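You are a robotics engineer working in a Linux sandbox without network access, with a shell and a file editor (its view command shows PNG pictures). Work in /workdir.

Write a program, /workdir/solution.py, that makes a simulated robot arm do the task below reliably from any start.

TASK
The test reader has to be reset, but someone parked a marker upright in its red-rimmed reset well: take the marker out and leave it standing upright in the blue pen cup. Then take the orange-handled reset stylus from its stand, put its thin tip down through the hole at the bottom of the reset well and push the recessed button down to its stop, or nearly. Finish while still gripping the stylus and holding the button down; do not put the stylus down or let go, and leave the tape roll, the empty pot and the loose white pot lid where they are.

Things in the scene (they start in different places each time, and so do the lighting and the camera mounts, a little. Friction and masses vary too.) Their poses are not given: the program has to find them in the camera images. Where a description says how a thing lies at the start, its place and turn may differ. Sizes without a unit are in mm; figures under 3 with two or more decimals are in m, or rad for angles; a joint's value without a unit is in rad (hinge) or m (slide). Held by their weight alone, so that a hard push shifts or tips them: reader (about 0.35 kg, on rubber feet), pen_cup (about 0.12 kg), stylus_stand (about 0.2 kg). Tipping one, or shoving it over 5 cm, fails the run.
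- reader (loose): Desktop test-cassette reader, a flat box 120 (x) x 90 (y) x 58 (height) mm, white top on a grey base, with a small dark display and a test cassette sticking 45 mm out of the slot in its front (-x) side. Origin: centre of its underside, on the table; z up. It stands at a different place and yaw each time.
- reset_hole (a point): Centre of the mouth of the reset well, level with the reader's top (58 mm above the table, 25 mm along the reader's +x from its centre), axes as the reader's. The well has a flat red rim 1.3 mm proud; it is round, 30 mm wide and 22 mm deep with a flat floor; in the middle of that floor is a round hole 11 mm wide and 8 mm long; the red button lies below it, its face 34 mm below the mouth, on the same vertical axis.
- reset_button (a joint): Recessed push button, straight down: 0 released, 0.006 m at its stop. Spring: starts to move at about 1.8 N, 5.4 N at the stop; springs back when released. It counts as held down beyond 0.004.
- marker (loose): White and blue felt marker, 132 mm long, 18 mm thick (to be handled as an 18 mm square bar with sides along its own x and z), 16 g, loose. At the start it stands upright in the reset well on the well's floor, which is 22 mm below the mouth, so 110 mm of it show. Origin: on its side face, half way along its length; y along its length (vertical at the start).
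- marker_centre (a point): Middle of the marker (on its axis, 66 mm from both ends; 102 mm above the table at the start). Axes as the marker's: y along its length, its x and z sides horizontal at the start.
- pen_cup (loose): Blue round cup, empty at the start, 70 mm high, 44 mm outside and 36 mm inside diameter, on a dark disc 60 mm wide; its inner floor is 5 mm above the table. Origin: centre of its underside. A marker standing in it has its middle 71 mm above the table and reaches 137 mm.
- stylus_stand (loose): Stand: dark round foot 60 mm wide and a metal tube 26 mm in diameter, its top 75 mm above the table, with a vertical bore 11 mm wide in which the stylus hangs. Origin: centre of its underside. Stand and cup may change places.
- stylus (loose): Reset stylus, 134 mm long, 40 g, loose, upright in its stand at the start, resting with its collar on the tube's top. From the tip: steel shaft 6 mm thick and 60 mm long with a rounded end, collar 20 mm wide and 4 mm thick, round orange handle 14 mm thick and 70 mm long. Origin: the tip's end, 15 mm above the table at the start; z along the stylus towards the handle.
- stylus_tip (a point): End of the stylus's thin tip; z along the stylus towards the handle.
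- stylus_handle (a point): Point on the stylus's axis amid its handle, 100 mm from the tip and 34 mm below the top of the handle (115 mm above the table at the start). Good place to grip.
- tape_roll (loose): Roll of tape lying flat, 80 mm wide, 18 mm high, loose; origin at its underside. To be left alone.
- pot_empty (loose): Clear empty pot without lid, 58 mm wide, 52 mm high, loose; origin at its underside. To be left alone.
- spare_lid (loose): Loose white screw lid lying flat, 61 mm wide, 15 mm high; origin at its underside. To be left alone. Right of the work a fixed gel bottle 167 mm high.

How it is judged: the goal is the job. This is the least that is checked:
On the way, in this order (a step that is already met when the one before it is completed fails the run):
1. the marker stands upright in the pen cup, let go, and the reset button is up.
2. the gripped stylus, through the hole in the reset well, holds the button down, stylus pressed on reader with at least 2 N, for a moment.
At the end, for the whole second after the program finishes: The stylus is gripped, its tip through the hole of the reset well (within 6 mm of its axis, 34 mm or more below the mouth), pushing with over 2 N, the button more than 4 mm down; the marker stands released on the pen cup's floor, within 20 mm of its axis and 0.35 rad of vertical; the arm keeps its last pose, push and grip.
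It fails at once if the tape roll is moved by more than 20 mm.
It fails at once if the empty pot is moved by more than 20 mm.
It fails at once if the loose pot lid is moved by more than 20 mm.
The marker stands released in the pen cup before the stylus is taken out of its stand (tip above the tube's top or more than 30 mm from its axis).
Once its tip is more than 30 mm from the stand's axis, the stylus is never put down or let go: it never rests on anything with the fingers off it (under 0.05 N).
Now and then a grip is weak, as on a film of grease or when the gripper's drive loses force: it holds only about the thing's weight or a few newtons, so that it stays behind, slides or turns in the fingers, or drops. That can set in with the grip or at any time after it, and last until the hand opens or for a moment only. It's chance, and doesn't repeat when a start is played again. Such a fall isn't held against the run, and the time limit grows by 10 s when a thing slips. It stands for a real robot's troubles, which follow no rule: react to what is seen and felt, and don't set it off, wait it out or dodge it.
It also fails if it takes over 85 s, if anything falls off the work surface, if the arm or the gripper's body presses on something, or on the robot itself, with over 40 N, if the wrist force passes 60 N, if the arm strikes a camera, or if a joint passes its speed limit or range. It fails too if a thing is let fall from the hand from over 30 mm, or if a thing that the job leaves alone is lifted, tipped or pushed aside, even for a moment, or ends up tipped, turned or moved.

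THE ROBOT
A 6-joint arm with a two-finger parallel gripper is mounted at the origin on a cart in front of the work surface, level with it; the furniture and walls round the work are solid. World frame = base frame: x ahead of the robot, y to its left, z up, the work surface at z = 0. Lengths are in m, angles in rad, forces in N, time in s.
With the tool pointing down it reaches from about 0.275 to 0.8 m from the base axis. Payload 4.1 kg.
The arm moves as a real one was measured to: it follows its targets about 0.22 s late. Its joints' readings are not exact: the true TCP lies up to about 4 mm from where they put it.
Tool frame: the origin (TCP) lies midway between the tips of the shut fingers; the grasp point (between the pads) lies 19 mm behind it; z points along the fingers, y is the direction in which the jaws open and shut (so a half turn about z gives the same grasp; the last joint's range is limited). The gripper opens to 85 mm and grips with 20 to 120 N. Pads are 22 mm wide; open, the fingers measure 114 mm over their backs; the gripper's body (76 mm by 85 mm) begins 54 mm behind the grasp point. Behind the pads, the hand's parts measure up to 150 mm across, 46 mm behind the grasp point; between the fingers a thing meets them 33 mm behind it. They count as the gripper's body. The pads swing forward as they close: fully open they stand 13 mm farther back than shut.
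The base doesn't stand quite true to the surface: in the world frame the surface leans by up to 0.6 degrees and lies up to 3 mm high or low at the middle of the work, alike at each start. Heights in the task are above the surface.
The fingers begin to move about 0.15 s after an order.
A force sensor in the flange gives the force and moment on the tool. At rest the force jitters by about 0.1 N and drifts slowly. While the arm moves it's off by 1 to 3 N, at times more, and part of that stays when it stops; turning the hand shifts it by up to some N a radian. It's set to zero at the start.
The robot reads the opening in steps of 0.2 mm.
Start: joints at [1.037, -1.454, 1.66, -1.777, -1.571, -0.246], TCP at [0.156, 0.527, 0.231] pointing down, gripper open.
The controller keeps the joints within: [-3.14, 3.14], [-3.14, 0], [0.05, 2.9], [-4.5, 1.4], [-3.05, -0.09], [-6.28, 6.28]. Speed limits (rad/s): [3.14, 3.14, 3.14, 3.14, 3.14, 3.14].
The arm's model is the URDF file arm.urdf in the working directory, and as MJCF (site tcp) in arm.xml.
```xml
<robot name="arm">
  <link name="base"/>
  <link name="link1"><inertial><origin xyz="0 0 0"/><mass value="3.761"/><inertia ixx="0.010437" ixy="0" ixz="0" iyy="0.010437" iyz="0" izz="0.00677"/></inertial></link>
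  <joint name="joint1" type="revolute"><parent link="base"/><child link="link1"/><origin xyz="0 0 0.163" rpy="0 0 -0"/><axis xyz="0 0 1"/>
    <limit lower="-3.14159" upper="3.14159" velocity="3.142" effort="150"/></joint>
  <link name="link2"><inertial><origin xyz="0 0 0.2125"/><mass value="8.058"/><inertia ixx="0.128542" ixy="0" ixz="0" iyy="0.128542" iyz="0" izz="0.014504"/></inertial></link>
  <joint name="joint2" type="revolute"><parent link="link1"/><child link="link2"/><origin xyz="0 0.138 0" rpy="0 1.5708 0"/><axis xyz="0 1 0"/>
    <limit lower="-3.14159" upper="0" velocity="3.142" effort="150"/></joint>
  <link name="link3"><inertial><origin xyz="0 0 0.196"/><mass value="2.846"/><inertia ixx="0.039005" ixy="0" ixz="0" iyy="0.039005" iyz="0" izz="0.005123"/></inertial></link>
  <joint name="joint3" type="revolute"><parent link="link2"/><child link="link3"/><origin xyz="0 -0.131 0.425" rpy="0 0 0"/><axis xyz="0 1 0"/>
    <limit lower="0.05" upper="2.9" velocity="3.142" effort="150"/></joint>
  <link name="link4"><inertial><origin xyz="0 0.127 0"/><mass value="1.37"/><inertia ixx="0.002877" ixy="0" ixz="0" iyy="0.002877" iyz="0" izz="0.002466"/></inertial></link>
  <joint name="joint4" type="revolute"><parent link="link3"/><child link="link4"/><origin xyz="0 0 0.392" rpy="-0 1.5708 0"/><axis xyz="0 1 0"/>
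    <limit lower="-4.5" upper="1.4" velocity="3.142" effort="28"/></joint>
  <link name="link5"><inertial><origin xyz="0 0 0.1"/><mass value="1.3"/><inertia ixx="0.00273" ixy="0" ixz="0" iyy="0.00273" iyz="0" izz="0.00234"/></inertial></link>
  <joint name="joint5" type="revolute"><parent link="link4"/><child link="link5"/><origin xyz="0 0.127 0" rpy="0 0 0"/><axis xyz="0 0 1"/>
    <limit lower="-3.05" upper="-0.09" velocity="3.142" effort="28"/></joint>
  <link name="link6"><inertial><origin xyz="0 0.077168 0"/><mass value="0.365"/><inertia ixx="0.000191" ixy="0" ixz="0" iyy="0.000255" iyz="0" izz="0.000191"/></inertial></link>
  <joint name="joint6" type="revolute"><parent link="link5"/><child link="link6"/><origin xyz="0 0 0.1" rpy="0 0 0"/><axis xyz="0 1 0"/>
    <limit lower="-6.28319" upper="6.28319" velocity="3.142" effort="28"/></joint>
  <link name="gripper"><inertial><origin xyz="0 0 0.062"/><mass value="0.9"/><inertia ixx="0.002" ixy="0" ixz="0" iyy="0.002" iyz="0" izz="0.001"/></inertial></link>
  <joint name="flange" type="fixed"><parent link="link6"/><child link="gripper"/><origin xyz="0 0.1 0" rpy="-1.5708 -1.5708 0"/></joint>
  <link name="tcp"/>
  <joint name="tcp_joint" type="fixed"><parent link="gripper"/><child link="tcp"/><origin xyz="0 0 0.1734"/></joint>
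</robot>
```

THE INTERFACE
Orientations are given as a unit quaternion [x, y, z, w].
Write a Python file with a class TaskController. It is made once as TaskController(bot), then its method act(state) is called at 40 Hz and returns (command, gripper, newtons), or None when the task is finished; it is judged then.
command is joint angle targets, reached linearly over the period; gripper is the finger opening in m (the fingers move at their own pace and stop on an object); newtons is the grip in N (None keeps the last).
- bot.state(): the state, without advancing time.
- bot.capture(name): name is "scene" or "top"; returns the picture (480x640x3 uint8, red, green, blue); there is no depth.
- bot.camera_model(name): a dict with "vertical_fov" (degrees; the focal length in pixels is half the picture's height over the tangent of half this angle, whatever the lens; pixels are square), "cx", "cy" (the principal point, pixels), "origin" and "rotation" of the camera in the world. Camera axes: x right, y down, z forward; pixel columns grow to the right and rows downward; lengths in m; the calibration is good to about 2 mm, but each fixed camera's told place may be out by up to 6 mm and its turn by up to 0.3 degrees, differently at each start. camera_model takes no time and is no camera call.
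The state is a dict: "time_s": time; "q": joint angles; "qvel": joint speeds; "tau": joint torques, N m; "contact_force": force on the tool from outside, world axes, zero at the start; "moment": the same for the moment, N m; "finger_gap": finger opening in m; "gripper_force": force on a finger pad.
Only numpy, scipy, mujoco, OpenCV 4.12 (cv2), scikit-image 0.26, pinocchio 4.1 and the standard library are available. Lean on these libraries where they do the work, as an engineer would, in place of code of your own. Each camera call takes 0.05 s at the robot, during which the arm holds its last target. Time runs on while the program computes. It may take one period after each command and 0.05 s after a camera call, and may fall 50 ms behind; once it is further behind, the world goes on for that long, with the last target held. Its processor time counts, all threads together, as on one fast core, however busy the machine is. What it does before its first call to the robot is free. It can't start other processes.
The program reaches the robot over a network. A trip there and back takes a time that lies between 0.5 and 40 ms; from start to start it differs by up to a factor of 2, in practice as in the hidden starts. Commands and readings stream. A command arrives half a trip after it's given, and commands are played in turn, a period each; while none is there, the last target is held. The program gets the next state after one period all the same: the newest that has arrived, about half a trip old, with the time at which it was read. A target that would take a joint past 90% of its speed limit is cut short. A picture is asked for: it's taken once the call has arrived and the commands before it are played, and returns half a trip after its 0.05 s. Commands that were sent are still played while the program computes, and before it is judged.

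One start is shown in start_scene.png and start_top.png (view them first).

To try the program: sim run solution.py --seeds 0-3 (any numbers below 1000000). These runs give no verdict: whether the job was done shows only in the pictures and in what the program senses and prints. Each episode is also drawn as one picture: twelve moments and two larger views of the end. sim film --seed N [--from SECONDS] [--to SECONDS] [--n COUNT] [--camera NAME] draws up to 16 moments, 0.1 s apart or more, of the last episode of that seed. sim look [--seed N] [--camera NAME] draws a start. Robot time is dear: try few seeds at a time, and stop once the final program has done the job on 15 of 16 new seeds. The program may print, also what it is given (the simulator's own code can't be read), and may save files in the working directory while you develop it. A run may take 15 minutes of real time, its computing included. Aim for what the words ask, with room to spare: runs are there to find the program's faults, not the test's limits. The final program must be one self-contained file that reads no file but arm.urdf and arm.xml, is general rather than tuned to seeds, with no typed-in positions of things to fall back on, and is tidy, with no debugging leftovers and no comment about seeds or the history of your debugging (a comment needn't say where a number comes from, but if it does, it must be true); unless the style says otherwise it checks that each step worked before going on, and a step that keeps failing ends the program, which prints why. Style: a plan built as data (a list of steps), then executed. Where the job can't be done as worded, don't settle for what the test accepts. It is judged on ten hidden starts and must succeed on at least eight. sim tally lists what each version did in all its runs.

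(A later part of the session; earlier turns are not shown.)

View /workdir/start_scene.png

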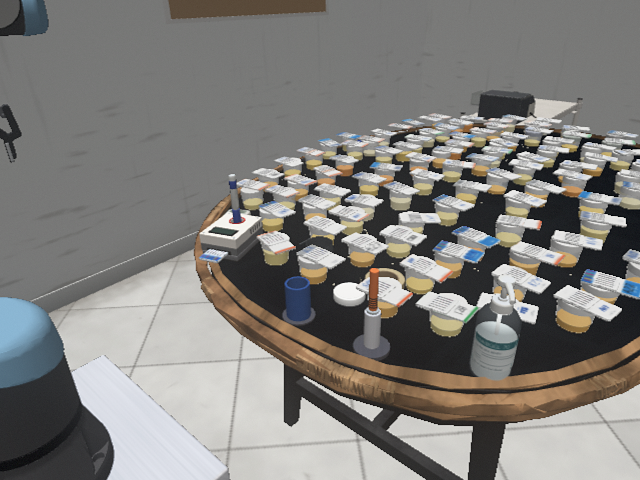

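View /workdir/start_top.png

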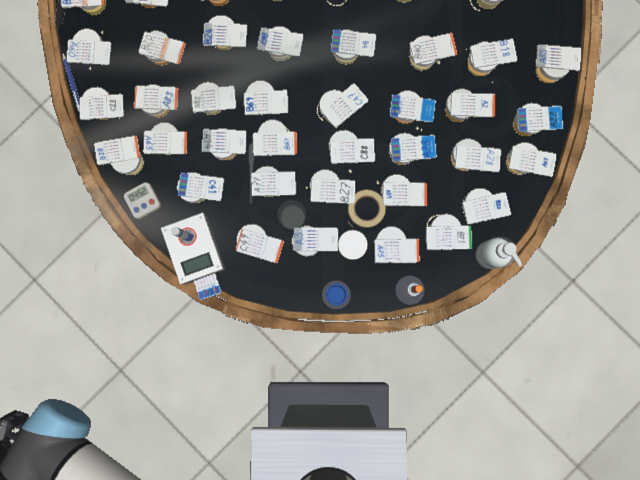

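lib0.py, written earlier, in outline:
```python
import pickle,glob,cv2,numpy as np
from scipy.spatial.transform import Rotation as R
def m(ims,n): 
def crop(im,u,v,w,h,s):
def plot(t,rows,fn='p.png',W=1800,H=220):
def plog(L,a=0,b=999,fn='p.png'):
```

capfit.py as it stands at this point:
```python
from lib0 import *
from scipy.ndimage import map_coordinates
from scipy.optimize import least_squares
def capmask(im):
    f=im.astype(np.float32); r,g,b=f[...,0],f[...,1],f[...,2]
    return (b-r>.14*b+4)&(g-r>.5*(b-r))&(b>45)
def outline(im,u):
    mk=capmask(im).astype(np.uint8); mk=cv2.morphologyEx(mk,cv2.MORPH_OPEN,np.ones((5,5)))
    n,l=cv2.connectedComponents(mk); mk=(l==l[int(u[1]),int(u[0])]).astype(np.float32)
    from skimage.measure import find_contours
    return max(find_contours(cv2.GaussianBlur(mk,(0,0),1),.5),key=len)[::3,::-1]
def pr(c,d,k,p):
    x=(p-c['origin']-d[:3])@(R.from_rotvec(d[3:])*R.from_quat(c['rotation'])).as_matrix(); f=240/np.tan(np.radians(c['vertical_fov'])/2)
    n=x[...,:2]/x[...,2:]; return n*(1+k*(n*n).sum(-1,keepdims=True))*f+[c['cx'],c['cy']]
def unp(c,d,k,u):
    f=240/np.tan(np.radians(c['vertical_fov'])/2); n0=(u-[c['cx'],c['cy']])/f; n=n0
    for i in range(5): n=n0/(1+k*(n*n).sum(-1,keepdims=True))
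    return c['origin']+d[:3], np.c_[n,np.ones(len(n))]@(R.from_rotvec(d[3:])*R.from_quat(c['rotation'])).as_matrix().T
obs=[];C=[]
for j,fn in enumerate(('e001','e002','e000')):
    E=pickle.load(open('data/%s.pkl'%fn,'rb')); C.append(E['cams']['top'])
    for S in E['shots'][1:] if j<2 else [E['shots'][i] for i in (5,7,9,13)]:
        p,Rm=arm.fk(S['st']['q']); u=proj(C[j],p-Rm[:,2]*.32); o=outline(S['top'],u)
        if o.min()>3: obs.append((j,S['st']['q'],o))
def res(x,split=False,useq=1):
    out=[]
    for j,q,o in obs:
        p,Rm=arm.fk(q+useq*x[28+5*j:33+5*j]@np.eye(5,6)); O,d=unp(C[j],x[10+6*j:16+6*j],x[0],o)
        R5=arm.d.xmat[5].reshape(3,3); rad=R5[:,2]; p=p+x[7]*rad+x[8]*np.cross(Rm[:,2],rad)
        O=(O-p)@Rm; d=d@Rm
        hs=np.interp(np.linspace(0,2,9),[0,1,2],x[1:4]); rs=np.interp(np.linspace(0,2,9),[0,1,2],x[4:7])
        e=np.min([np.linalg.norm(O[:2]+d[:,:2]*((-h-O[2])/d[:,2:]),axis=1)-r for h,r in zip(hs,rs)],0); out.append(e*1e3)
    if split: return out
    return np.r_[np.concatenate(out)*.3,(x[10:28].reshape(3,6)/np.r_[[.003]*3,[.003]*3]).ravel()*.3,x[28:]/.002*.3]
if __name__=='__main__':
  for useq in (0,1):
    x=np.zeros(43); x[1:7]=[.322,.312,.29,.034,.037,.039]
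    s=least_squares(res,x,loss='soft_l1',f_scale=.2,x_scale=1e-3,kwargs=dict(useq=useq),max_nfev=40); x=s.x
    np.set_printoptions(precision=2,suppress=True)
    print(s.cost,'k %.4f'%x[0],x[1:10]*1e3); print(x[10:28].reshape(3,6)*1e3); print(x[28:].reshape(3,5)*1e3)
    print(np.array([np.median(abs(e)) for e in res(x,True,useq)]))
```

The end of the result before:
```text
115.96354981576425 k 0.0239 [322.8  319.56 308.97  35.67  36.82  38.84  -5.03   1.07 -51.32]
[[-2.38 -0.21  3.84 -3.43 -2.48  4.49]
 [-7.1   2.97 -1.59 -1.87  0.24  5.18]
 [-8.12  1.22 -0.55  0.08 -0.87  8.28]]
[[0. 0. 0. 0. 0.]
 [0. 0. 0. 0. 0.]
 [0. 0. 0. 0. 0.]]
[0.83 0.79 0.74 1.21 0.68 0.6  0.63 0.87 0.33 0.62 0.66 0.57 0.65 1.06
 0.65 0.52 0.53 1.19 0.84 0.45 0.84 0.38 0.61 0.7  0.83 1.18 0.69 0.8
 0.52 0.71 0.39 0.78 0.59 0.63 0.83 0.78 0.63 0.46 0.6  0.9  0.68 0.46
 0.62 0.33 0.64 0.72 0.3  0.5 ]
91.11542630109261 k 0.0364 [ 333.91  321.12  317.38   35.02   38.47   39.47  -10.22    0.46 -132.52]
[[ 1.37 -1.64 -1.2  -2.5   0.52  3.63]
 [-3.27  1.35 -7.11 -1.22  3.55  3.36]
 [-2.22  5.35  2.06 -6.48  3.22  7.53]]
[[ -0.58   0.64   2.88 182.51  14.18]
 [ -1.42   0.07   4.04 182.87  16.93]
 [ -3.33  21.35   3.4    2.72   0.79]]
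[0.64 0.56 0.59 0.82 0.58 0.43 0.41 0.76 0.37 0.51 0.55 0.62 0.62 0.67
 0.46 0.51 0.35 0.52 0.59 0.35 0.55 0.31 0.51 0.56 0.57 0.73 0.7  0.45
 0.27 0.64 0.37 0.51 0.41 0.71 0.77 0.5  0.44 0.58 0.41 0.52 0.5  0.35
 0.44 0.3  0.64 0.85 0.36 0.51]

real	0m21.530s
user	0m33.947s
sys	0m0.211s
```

```bash
cd /workdir; python3 - <<'E'
from capfit import *
a=[]
E=pickle.load(open('data/e002.pkl','rb'))
for i in (2,3,6,9,11,16,17,20):
    S=E['shots'][i]; p,Rm=arm.fk(S['st']['q']); u=proj(E['cams']['top'],p-Rm[:,2]*.32); o=outline(S['top'],u)
    im=crop(S['top'],u[0],u[1],101,101,5).copy()
    for v in (o-u.astype(int)+50.5)*5: cv2.circle(im,tuple(v.astype(int).tolist()),1,(255,0,0),-1)
    a.append(im)
for i in (2,3,9,11):
    S=E['shots'][i]; p,Rm=arm.fk(S['st']['q']); u=proj(E['cams']['scene'],p); a.append(crop(S['scene'],u[0],u[1]-30,101,101,5))
cv2.imwrite('z.png',m(a,4))
E
```

View /workdir/z.png

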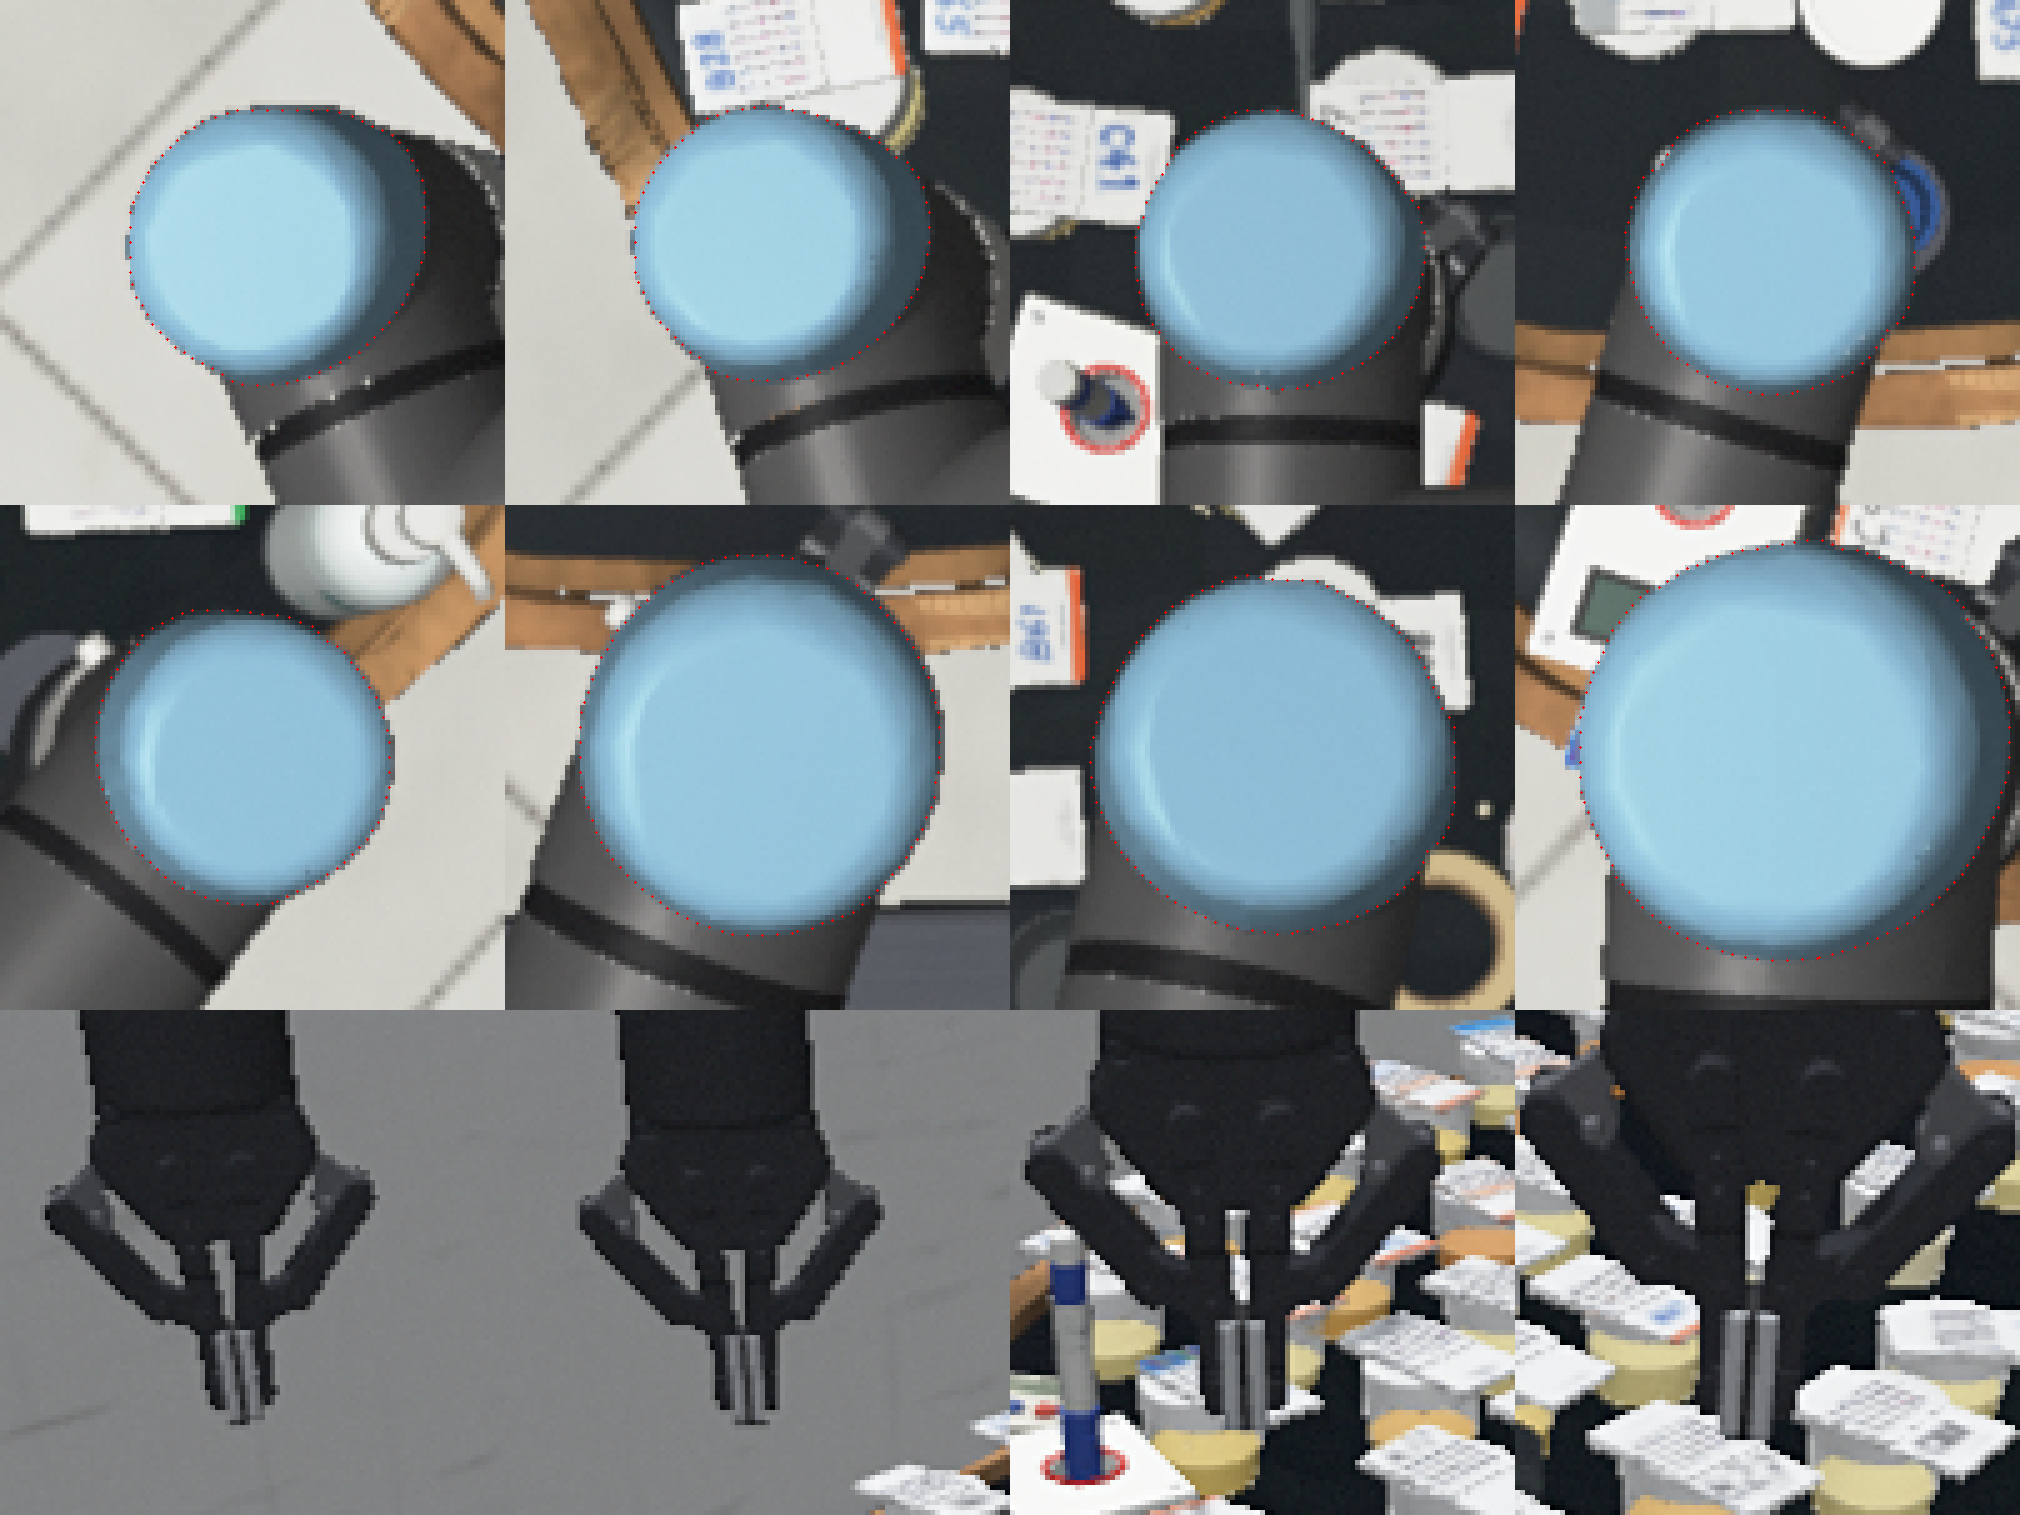

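```bash
cd /workdir; cat > fit2.py <<'E'
from capfit import *
import sys
def pads(im,c,q):
    p,Rm=arm.fk(q); side=np.sign((c['origin']-p)@Rm[:,0]); st=.0005
    ys=np.arange(-56,57)*st; zs=np.arange(-136,17)*st; Y,Z=np.meshgrid(ys,zs)
    P=p+side*.011*Rm[:,0]+Y[...,None]*Rm[:,1]+Z[...,None]*Rm[:,2]; u=proj(c,P).astype(np.float32)
    g=cv2.remap(im.astype(np.float32).mean(2),u[...,0],u[...,1],cv2.INTER_LINEAR)
    y,z=np.meshgrid(np.arange(-20,21)*st,np.arange(-87,-23)*st)
    T=cv2.GaussianBlur(((abs(y)>.0009)&(abs(y)<.0072)&(z>-.0375)).astype(np.float32),(0,0),1.3)
    s=cv2.matchTemplate(np.minimum(g,150),T,cv2.TM_CCOEFF_NORMED); i,j=np.unravel_index(s.argmax(),s.shape)
    if min(i,j)==0 or i==s.shape[0]-1 or j==s.shape[1]-1: return None,None,0
    sub=lambda a,b,c:.5*(a-c)/(a-2*b+c)
    dy=(j+sub(*s[i,j-1:j+2])-36)*st; dz=(i+sub(*s[i-1:i+2,j])-49)*st
    loc=np.array([side*.011,0,-.0375]); return loc,proj(c,p+Rm@(loc+[0,dy,dz])),s.max()
ob2=[];C2=[]
for j,fn in enumerate(('e001','e002')):
    E=pickle.load(open('data/%s.pkl'%fn,'rb')); C2.append(E['cams']['scene'])
    for S in E['shots'][1:]:
        loc,u,sc=pads(S['scene'],C2[j],S['st']['q'])
        if sc>.6 and u[1]>15: ob2.append((j,S['st']['q'],loc,u))
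        if __name__=='__main__' and u is not None:
            p,Rm=arm.fk(S['st']['q']); print(j,p.round(2),round(sc,2),u.round(1),(u-proj(C2[j],p+Rm@loc)).round(2))
obs=[o for o in obs if o[0]<2]
def res(x,split=False,w=1):
    out=[];o2=[]
    k=x[:2]; hs=x[2:5]; rs=x[5:8]; sl=x[8:11]; cam=x[13:37].reshape(2,2,6); dq=x[37:47].reshape(2,5)@np.eye(5,6)
    I=lambda v:np.interp(np.linspace(0,2,9),[0,1,2],v)
    for j,q,o in obs:
        p,Rm=arm.fk(q+dq[j]); O,d=unp(C[j],cam[j,0],k[0],o)
        rad=arm.d.xmat[5].reshape(3,3)[:,2]; F=np.c_[rad,np.cross(-Rm[:,2],rad),-Rm[:,2]]
        O=(O-p)@F-[x[11],x[12],0]; d=d@F
        e=np.min([np.linalg.norm(O[:2]+d[:,:2]*((h+s*O[0]-O[2])/(d[:,2:]-s*d[:,:1])),axis=1)-r for h,r,s in zip(I(hs),I(rs),I(sl))],0); out.append(e*1e3)
    for j,q,loc,u in ob2:
        p,Rm=arm.fk(q+dq[j]); o2.append(pr(C2[j],cam[j,1],k[1],p+Rm@loc)-u)
    if split: return out,np.array(o2)
    return np.r_[np.concatenate(out)*.5,np.ravel(o2)*3,cam.ravel()/.003,x[37:47]/.002*w,x[11:13]/.001]
if __name__=='__main__':
  for w in (100,1):
    x=np.zeros(47); x[2:8]=[.322,.312,.295,.034,.037,.039]; x[8:11]=[0,0,-.2]
    s=least_squares(res,x,loss='soft_l1',f_scale=1,x_scale='jac',kwargs=dict(w=w),max_nfev=60); x=s.x
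    np.set_printoptions(precision=2,suppress=True,linewidth=150)
    print(s.cost,'k',x[:2]*100,x[2:13]*1e3); print(x[13:37].reshape(4,6)*1e3); print(x[37:].reshape(2,5)*1e3)
    a,b=res(x,True); print(np.array([np.median(abs(e)) for e in a])); print(b.T)
E
time python3 fit2.py
```

```text
0 [0.33 0.36 0.2 ] 0.93 [110.2 149.2] [1.09 0.15]
0 [0.45 0.33 0.2 ] 0.91 [176.6 137.2] [1.09 0.29]
0 [0.56 0.3  0.2 ] 0.91 [230.9 127.3] [1.13 0.1 ]
0 [0.66 0.25 0.2 ] 0.92 [282.7 121.4] [1.25 0.26]
0 [0.66 0.05 0.2 ] 0.91 [355.9 140.4] [1.03 0.63]
0 [0.54 0.12 0.2 ] 0.9 [284.5 148.5] [0.85 0.52]
0 [0.42 0.14 0.2 ] 0.93 [224.4 164. ] [0.69 0.52]
0 [0.32 0.1  0.2 ] 0.94 [186.9 188.7] [0.51 0.53]
0 [0.42 0.   0.2 ] 0.94 [282.1 185.8] [0.45 0.59]
0 [ 0.34 -0.1   0.2 ] 0.94 [291.4 225.7] [0.32 0.36]
0 [ 0.42 -0.18  0.22] 0.93 [381.4 208.3] [0.3  0.58]
0 [ 0.55 -0.1   0.2 ] 0.94 [387.8 177. ] [0.6  0.59]
0 [ 0.63 -0.2   0.24] 0.94 [476.1 152.6] [0.9  0.83]
0 [ 0.45 -0.32  0.24] 0.92 [503.8 219.5] [0.2  1.18]
0 [ 0.45 -0.2   0.4 ] 0.83 [423.3  51.7] [1.05 2.94]
0 [ 0.36 -0.    0.4 ] 0.87 [238.2  45.3] [1.23 2.26]
0 [ 0.55 -0.    0.4 ] 0.86 [340.   31.5] [1.39 2.03]
0 [0.55 0.2  0.4 ] 0.84 [250.9  23.4] [1.53 0.79]
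0 [0.4  0.25 0.4 ] 0.84 [156.7  29.5] [1.46 1.23]
0 [0.5  0.28 0.3 ] 0.84 [206.4  83. ] [1.32 0.62]
0 [0.42 0.05 0.3 ] 0.9 [255.  112.5] [0.84 1.06]
1 [0.33 0.36 0.2 ] 0.9 [113.4 139.9] [-2.78 -0.14]
1 [0.45 0.33 0.2 ] 0.91 [177.9 128.6] [-2.46 -0.17]
1 [0.56 0.3  0.2 ] 0.93 [230.9 119.5] [-2.17 -0.32]
1 [0.66 0.25 0.2 ] 0.92 [281.6 114.3] [-1.84  0.07]
1 [0.66 0.05 0.2 ] 0.92 [352.4 133.3] [-2.48  0.47]
1 [0.54 0.12 0.2 ] 0.9 [282.8 140.5] [-2.82  0.28]
1 [0.42 0.14 0.2 ] 0.93 [224.3 155.1] [-3.35  0.39]
1 [0.32 0.1  0.2 ] 0.92 [187.9 178.3] [-4.1   0.43]
1 [0.42 0.   0.2 ] 0.91 [279.7 176.4] [-3.99  0.64]
1 [ 0.34 -0.1   0.2 ] 0.92 [287.8 214.3] [-4.91  0.72]
1 [ 0.42 -0.18  0.22] 0.92 [373.9 198.3] [-4.86  1.  ]
1 [ 0.55 -0.1   0.2 ] 0.92 [381.9 169. ] [-3.58  0.88]
1 [ 0.63 -0.2   0.24] 0.94 [467.1 145.9] [-3.34  1.05]
1 [ 0.45 -0.32  0.24] 0.92 [489.  209.2] [-5.55  1.73]
1 [ 0.45 -0.2   0.4 ] 0.86 [414.2  48.2] [-4.71  2.83]
1 [ 0.36 -0.    0.4 ] 0.86 [237.9  40.5] [-4.23  2.18]
1 [ 0.55 -0.    0.4 ] 0.87 [336.8  26.8] [-2.96  1.43]
1 [0.55 0.2  0.4 ] 0.88 [250.8  18.3] [-2.29  0.61]
1 [0.4  0.25 0.4 ] 0.86 [159.3  23.6] [-2.84  0.81]
1 [0.5  0.28 0.3 ] 0.86 [207.3  76.1] [-2.33  0.41]
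1 [0.42 0.05 0.3 ] 0.9 [253.9 105.3] [-3.71  1.06]
172.1166976653851 k [-1.7 -1.1] [ 335.7   325.04  297.81   30.51   35.55   39.25    9.    -96.75 -433.41   -2.14   -0.22]
[[ 0.09  0.1   2.56 -3.79 -2.73  5.39]
 [ 0.45  0.09  1.51 -1.52 -0.31  2.47]
 [-4.68  3.31 -2.56 -2.21 -0.02  5.97]
 [ 5.54 -3.82  2.36 -3.56 -0.11  2.4 ]]
[[-0.  0.  0.  0.  0.]
 [-0. -0.  0.  0.  0.]]
[0.2  0.2  0.24 0.43 0.46 0.41 0.27 0.25 0.37 0.29 0.34 0.55 0.37 0.35 0.16 0.27 0.4  0.29 0.24 0.27 0.19 0.4  0.17 0.25 0.41 0.43 0.61 0.51 0.26
 0.25 0.35 0.33 0.37 0.63 0.39 0.4  0.2  0.4  0.4  0.34 0.27 0.34 0.2  0.54]
[[ 0.45  0.06 -0.15 -0.35 -0.25 -0.04  0.18  0.41  0.24  0.24  0.23  0.04 -0.41 -0.03 -0.39 -0.02 -0.41 -0.26  0.29 -0.1   0.1   0.42  0.04 -0.16
  -0.41 -0.23 -0.06  0.17  0.43  0.24  0.25  0.22  0.01 -0.41  0.   -0.34  0.04 -0.38 -0.26  0.27 -0.11  0.11]
 [ 0.13 -0.    0.22  0.11 -0.05 -0.06 -0.11 -0.1   0.01  0.42  0.45  0.23  0.32  0.33 -1.16 -0.99 -0.81  0.19 -0.13 -0.07 -0.34  0.09  0.15  0.34
   0.05  0.04  0.05 -0.1  -0.05 -0.01  0.29  0.33  0.05  0.33  0.34 -0.8  -0.97 -0.31  0.05 -0.1  -0.18 -0.4 ]]
164.57122682953343 k [-1.67 -1.15] [ 335.65  325.17  298.08   31.09   35.57   39.27  -43.62  -97.88 -432.91   -1.4    -0.08]
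[[ 1.03 -0.85  2.67 -3.66 -1.92  3.5 ]
 [-0.36  0.7   0.85 -1.63 -0.48  1.56]
 [-4.27  1.58 -2.79 -2.14  0.44  1.98]
 [ 3.86 -2.86  1.74 -3.91 -0.55  0.53]]
[[-1.93 -1.16  2.28 -0.14  3.17]
 [-3.93 -1.91  2.87  0.59  6.62]]
[0.21 0.18 0.26 0.47 0.49 0.43 0.25 0.24 0.38 0.27 0.33 0.52 0.36 0.28 0.18 0.26 0.4  0.3  0.22 0.25 0.19 0.43 0.23 0.23 0.4  0.44 0.58 0.47 0.31
 0.27 0.36 0.32 0.36 0.66 0.39 0.34 0.18 0.35 0.42 0.35 0.23 0.33 0.2  0.55]
[[ 0.41  0.05 -0.11 -0.24 -0.19 -0.07  0.08  0.29  0.13  0.18  0.15 -0.   -0.33 -0.08 -0.27  0.07 -0.3  -0.15  0.34 -0.05  0.07  0.34  0.03 -0.08
  -0.24 -0.13 -0.09  0.03  0.27  0.1   0.25  0.14 -0.04 -0.31 -0.06 -0.22  0.16 -0.26 -0.11  0.3  -0.05  0.06]
 [ 0.2   0.01  0.19  0.04 -0.1  -0.05 -0.03  0.03  0.06  0.43  0.41  0.2   0.24  0.2  -1.2  -0.91 -0.88  0.1  -0.13 -0.1  -0.28  0.16  0.15  0.29
  -0.04 -0.01  0.07 -0.01  0.1   0.05  0.25  0.27  0.03  0.26  0.19 -0.75 -0.79 -0.33 -0.04 -0.08 -0.21 -0.3 ]]

real	0m37.674s
user	0m55.998s
sys	0m0.248s
```

```bash
cd /workdir; cat > fit3.py <<'E'
from fit2 import *
obs=[(j,q,o[::2]) for j,q,o in obs]
def res(x,split=False,W=None):
    out=[];o2=[]
    k=x[:2]; hs=x[2:5]; rs=x[5:8]; sl=x[8:11]; cam=x[13:37].reshape(2,2,6); dq=x[37:47].reshape(2,5)@np.eye(5,6)
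    fs=x[47:49]; dl=np.array([x[49],0,x[50]]); k2=x[51:53]
    I=lambda v:np.interp(np.linspace(0,2,9),[0,1,2],v)
    def cc(c,s): c=dict(c); c['vertical_fov']=c['vertical_fov']*(1+s); return c
    for j,q,o in obs:
        p,Rm=arm.fk(q+dq[j]); O,d=unp(cc(C[j],fs[0]),cam[j,0],k[0],o)
        rad=arm.d.xmat[5].reshape(3,3)[:,2]; F=np.c_[rad,np.cross(-Rm[:,2],rad),-Rm[:,2]]
        O=(O-p)@F-[x[11],x[12],0]; d=d@F
        e=np.min([np.linalg.norm(O[:2]+d[:,:2]*((h+s*O[0]-O[2])/(d[:,2:]-s*d[:,:1])),axis=1)-r for h,r,s in zip(I(hs),I(rs),I(sl))],0); out.append(e*1e3)
    for j,q,loc,u in ob2:
        p,Rm=arm.fk(q+dq[j]); o2.append(pr(cc(C2[j],fs[1]),cam[j,1],k[1],p+Rm@(loc+dl*[np.sign(loc[0]),0,1]))-u)
    if split: return out,np.array(o2)
    return np.r_[np.concatenate(out)*.5,np.ravel(o2)*5,cam.ravel()/.003,x[37:47]/.002,x[11:13]/.001,fs/W[0],dl/W[1],k2]
if __name__=='__main__':
  for W in ((1e-5,.01),(.05,1e-5),(.05,.01)):
    x=np.zeros(53); x[2:8]=[.335,.325,.298,.031,.0355,.039]; x[8:11]=[0,-.1,-.43]
    s=least_squares(res,x,loss='soft_l1',f_scale=2,x_scale='jac',kwargs=dict(W=W),max_nfev=20); x=s.x
    np.set_printoptions(precision=2,suppress=True,linewidth=150)
    print(s.cost,'k',x[:2]*100,x[2:13]*1e3,x[47:51]*1e3); print(x[13:37].reshape(4,6)*1e3); print(x[37:47].reshape(2,5)*1e3)
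    a,b=res(x,True); print(np.mean([np.median(abs(e)) for e in a])); print(b[:21].T)
E
time python3 fit3.py
```

```text
91.24443070245209 k [-1.6   0.23] [ 335.5   324.98  298.28   31.21   35.67   39.29  -42.74  -91.32 -433.64   -1.15   -0.15] [-0.   -0.   -6.13  3.55]
[[ 1.93 -1.14  2.62 -3.36 -1.04  3.47]
 [-0.38  0.99 -0.18 -2.68  0.54  1.64]
 [-2.99  1.68 -2.65 -1.84  1.64  2.84]
 [ 4.04 -2.93  0.45 -4.44  0.63  0.52]]
[[-1.91 -1.41  3.62  0.82  0.77]
 [-3.11 -1.89  4.1   0.97  0.52]]
0.3432837352336671
[[ 0.02 -0.   -0.02 -0.09 -0.06  0.01  0.08  0.13  0.06 -0.08 -0.03  0.01 -0.01  0.12 -0.1   0.01 -0.09 -0.06  0.03 -0.05  0.09]
 [ 0.01 -0.1   0.11 -0.02 -0.12 -0.06 -0.07 -0.06 -0.06 -0.01  0.14  0.11  0.27 -0.04 -0.09  0.02 -0.31  0.29 -0.03 -0.02  0.11]]
139.26314567672875 k [-2.01 -1.27] [ 331.82  322.91  295.29   31.61   35.54   39.29  -42.96 -101.9  -436.43   -1.32   -0.06] [-3.31 -5.01 -0.    0.  ]
[[ 1.4  -1.35  2.52 -3.27 -1.43  3.19]
 [-2.09 -1.63  2.2  -1.06 -0.59  3.18]
 [-3.74  1.41 -2.53 -1.75  1.03  2.47]
 [ 2.18 -5.48  3.03 -3.06 -0.7   1.81]]
[[-2.07 -1.02  2.73  0.06  7.28]
 [-3.35 -1.43  2.86  0.41  7.  ]]
0.34157641364701774
[[ 0.19 -0.1  -0.15 -0.16 -0.01 -0.06 -0.01  0.22  0.12  0.27  0.16  0.1  -0.15 -0.31 -0.4   0.24 -0.22 -0.1   0.33 -0.11  0.08]
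 [ 0.25  0.02  0.15 -0.03 -0.11 -0.05 -0.02  0.03  0.05  0.34  0.39  0.23  0.3   0.2  -0.81 -0.63 -0.78  0.09 -0.03 -0.13 -0.23]]
90.0775474305183 k [-1.98  0.18] [ 332.63  322.42  295.05   31.27   35.58   39.3   -55.52  -97.36 -434.24   -1.27   -0.11] [-3.96 -1.25 -5.99  3.73]
[[ 1.96 -1.28  2.55 -3.11 -0.83  3.61]
 [-0.84  0.36 -0.18 -2.41  0.62  1.75]
 [-3.02  1.49 -2.6  -1.59  1.84  2.96]
 [ 3.55 -3.57  0.46 -4.16  0.7   0.61]]
[[-1.87 -1.08  3.55  0.83  0.63]
 [-3.09 -1.55  4.03  1.02  0.4 ]]
0.34331382131093935
[[-0.01 -0.03 -0.04 -0.09 -0.02  0.01  0.07  0.13  0.06 -0.07 -0.02  0.04  0.03  0.07 -0.13  0.04 -0.07 -0.06  0.04 -0.06  0.1 ]
 [ 0.04 -0.09  0.11 -0.02 -0.12 -0.06 -0.07 -0.06 -0.06 -0.02  0.14  0.11  0.27 -0.04 -0.08  0.01 -0.33  0.28 -0.02 -0.03  0.09]]

real	0m30.253s
user	0m44.174s
sys	0m0.278s
```

```bash
cd /workdir; python3 - <<'E'
from lib0 import *
d=D[1]
np.set_printoptions(linewidth=200)
def show(n,im,pts):
    for u,v in pts: print(n,(u,v),im[v,u],cv2.cvtColor(im[v:v+1,u:u+1],cv2.COLOR_RGB2HSV)[0,0])
def maps(im):
    f=im.astype(np.float32); r,g,b=f[...,0],f[...,1],f[...,2]
    ramp=lambda x,a,b:np.clip((x-a)/(b-a),0,1)
    red=ramp((r-g)/(r+10),.1,.6)*ramp((g-b)/(r-b+10),.25,.12)
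    hue=(g-b)/np.maximum(r-b,1)
    orange=ramp((r-g)/(r+10),.22,.42)*ramp(hue,.1,.2)*ramp(hue,.62,.5)
    blue=ramp((b-r)/(b+15),.15,.5)*ramp((b-g)/np.maximum(b-r,1),.3,.5)
    return np.dstack([red,orange,blue])
a=[]
for i in (1,3,6,8):
    d=D[i]
    a+= [cv2.resize((maps(d['top'])*255).astype(np.uint8)[130:370,120:520],None,fx=2.4,fy=2.4,interpolation=0),cv2.resize((maps(d['scene'])*255).astype(np.uint8)[150:390,150:550],None,fx=2.4,fy=2.4,interpolation=0)]
cv2.imwrite('z.png',m(a,2))
d=D[1]
print(d['scene'][262:305:3,337]); print(d['scene'][160:215:2,233]); print(d['scene'][262:300:4,285]); print(d['top'][283,355:375])
E
```

View /workdir/z.png

```text
[[162  88  47]
 [163  89  47]
 [163  88  46]
 [162  88  47]
 [164  91  48]
 [165  90  47]
 [164  91  48]
 [167  91  49]
 [115  65  36]
 [130  73  40]
 [ 73  46  30]
 [157  86  47]
 [199 199 195]
 [227 230 222]
 [132 134 129]]
[[237 236 231]
 [236 235 229]
 [172 172 164]
 [169 167 159]
 [ 72  82 132]
 [ 40  59 120]
 [ 39  58 115]
 [ 35  51 108]
 [148 146 143]
 [154 154 147]
 [152 152 144]
 [149 149 142]
 [146 146 141]
 [146 144 139]
 [145 146 140]
 [144 144 139]
 [144 144 138]
 [145 143 137]
 [ 91 104 154]
 [ 21  39  97]
 [ 61  75 112]
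 [123 132 147]
 [166 137 140]
 [187 177 166]
 [142 149 141]
 [191  87  82]
 [242 246 235]
 [243 245 235]]
[[ 41  68 109]
 [ 45  71 112]
 [ 60  94 147]
 [ 44  70 110]
 [ 42  70 110]
 [ 44  71 111]
 [ 44  70 110]
 [ 41  69 110]
 [ 44  71 110]
 [ 43  69 108]]
[[ 94 102 106]
 [ 96 103 108]
 [ 93 100 104]
 [ 83  85  82]
 [ 84  86  81]
 [122 126 122]
 [201 213 210]
 [161 167 168]
 [138 145 151]
 [ 68  61  60]
 [ 95  50  22]
 [125  67  30]
 [228 126  60]
 [243 148  72]
 [241 150  73]
 [240 150  73]
 [241 149  73]
 [243 150  72]
 [245 146  72]
 [138 104  89]]
<stdin>:9: RuntimeWarning: divide by zero encountered in divide
<stdin>:9: RuntimeWarning: invalid value encountered in divide
<stdin>:17: RuntimeWarning: invalid value encountered in cast
```

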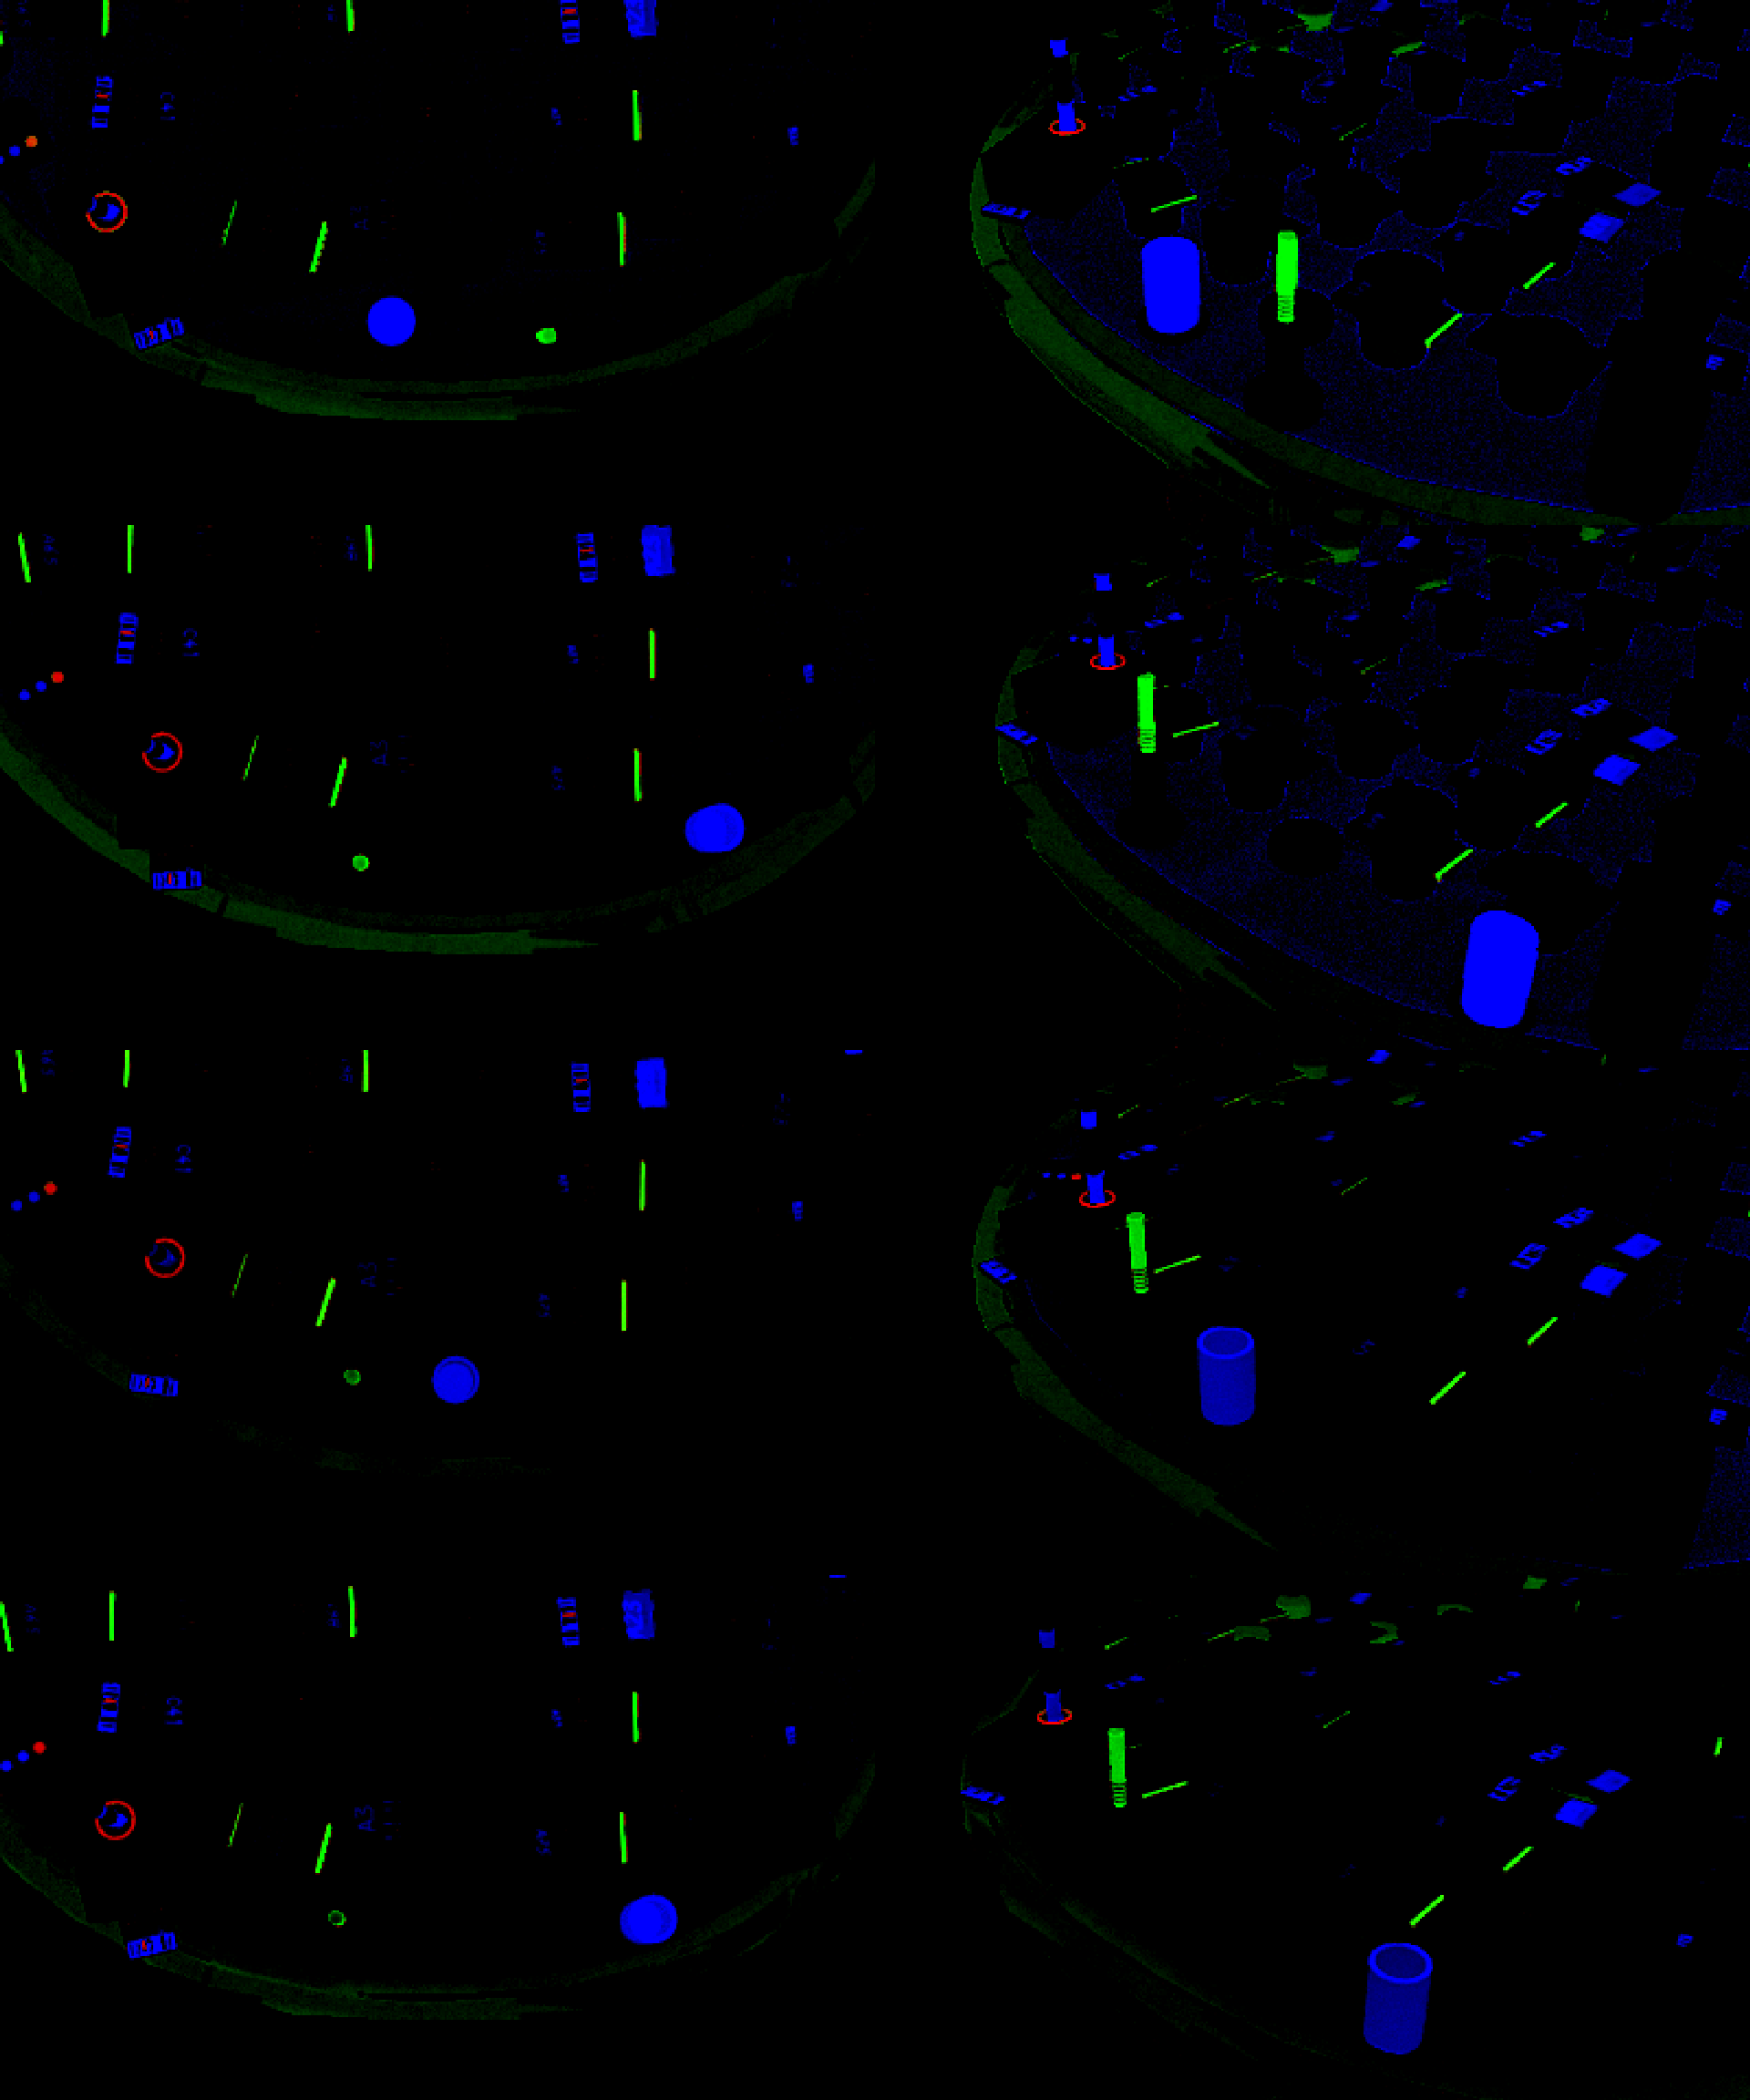

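```bash
cd /workdir; cat > v0.py <<'E'
import copy
from dataclasses import dataclass
import cv2, mujoco, numpy as np
from scipy.optimize import least_squares, minimize
from scipy.spatial.transform import Rotation
cv2.setNumThreads(1)
UP=np.array([0,0,1.])
class Camera:
    def __init__(self, model, k1):
        self.origin = np.array(model["origin"], float)
        self.axes = Rotation.from_quat(model["rotation"]).as_matrix()
        self.focal = 240 / np.tan(np.radians(model["vertical_fov"]) / 2)
        self.centre = np.array([model["cx"], model["cy"]])
        self.k1 = k1
    def project(self, points):
        local = (points - self.origin) @ self.axes
        xy = local[..., :2] / local[..., 2:]
        return self.centre + self.focal * xy * (1 + self.k1 * (xy * xy).sum(-1, keepdims=True))
    def at_height(self, pixel, z):
        xy = (np.asarray(pixel) - self.centre) / self.focal
        ray = self.axes @ np.append(xy / (1 + self.k1 * xy @ xy), 1)
        return self.origin + ray * (z - self.origin[2]) / ray[2]
E
python3 - <<'E'
from lib0 import *
from v0 import Camera
from scipy.ndimage import map_coordinates
np.set_printoptions(linewidth=200,precision=1,suppress=True)
a=[]
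for d in D[:12]:
    t=Camera(d['top_m'],0); s=Camera(d['scene_m'],0)
    out={}
    for n,c in(('top',t),('scene',s)):
        f=d[n].astype(float); r,g,b=f[...,0],f[...,1],f[...,2]; mk=(r-g>50)&(abs(g-b)<20)
        u=c.project(np.array([.53,.28,.059])) if n=='top' else c.project(out['top'])
        v,w=np.nonzero(mk); k=np.hypot(w-u[0],v-u[1])<(35 if n=='top' else 13); w,v=w[k],v[k]
        if n=='top':
            x=np.linalg.lstsq(np.c_[2*w,2*v,np.ones(len(w))],w*w+v*v,rcond=None)[0]; uu=x[:2]; rr=np.hypot(w-x[0],v-x[1])*1.35/674*1e3
        else: uu=[(w.min()+w.max())/2,np.mean(v[(w<w.min()+3)|(w>w.max()-3)])]
        out[n]=c.at_height(uu,.059)
    p=out['scene']; v=s.origin-p; v[2]=0; v/=np.linalg.norm(v); side=np.cross([0,0,1],v)
    Y,Z=np.meshgrid(np.arange(-25,26)*.001,np.arange(180,45,-1)*.001)
    P=np.array([p[0],p[1],0])+.009*v+Y[...,None]*side+Z[...,None]*[0,0,1]; u=s.project(P).astype(np.float32)
    im=cv2.resize(cv2.remap(d['scene'],u[...,0],u[...,1],1),None,fx=3,fy=3); im[::30,:8]=255; im[:,76]=(0,255,0); a.append(im)
    print(out['top']*1e3,out['scene']*1e3,np.percentile(rr,[5,50,95]))
cv2.imwrite('z.png',m(a,12))
E
```

View /workdir/z.png

```text
[555.3 239.2  59. ] [554.6 241.3  59. ] [15.4 17.1 18.7]
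[543.3 297.7  59. ] [547.8 289.6  59. ] [15.4 17.2 18.7]
[545.  243.5  59. ] [535.3 244.8  59. ] [15.1 16.8 18.1]
[541.1 256.3  59. ] [536.4 256.8  59. ] [15.2 16.9 18.2]
[556.8 255.1  59. ] [558.5 261.4  59. ] [15.4 17.1 18.7]
[557.8 270.3  59. ] [553.1 268.9  59. ] [15.  16.7 18.4]
[547.7 248.   59. ] [555.3 261.   59. ] [15.1 16.9 18.3]
[550.9 272.3  59. ] [550.8 270.3  59. ] [15.7 17.5 18.9]
[542.3 286.1  59. ] [544.8 283.6  59. ] [15.3 16.9 18.5]
[553.3 281.1  59. ] [545.5 285.3  59. ] [15.2 16.9 18.3]
[561.3 281.9  59. ] [567.9 288.9  59. ] [15.  16.8 18.4]
[527.3 248.9  59. ] [528.  247.6  59. ] [15.5 17.2 18.7]
```

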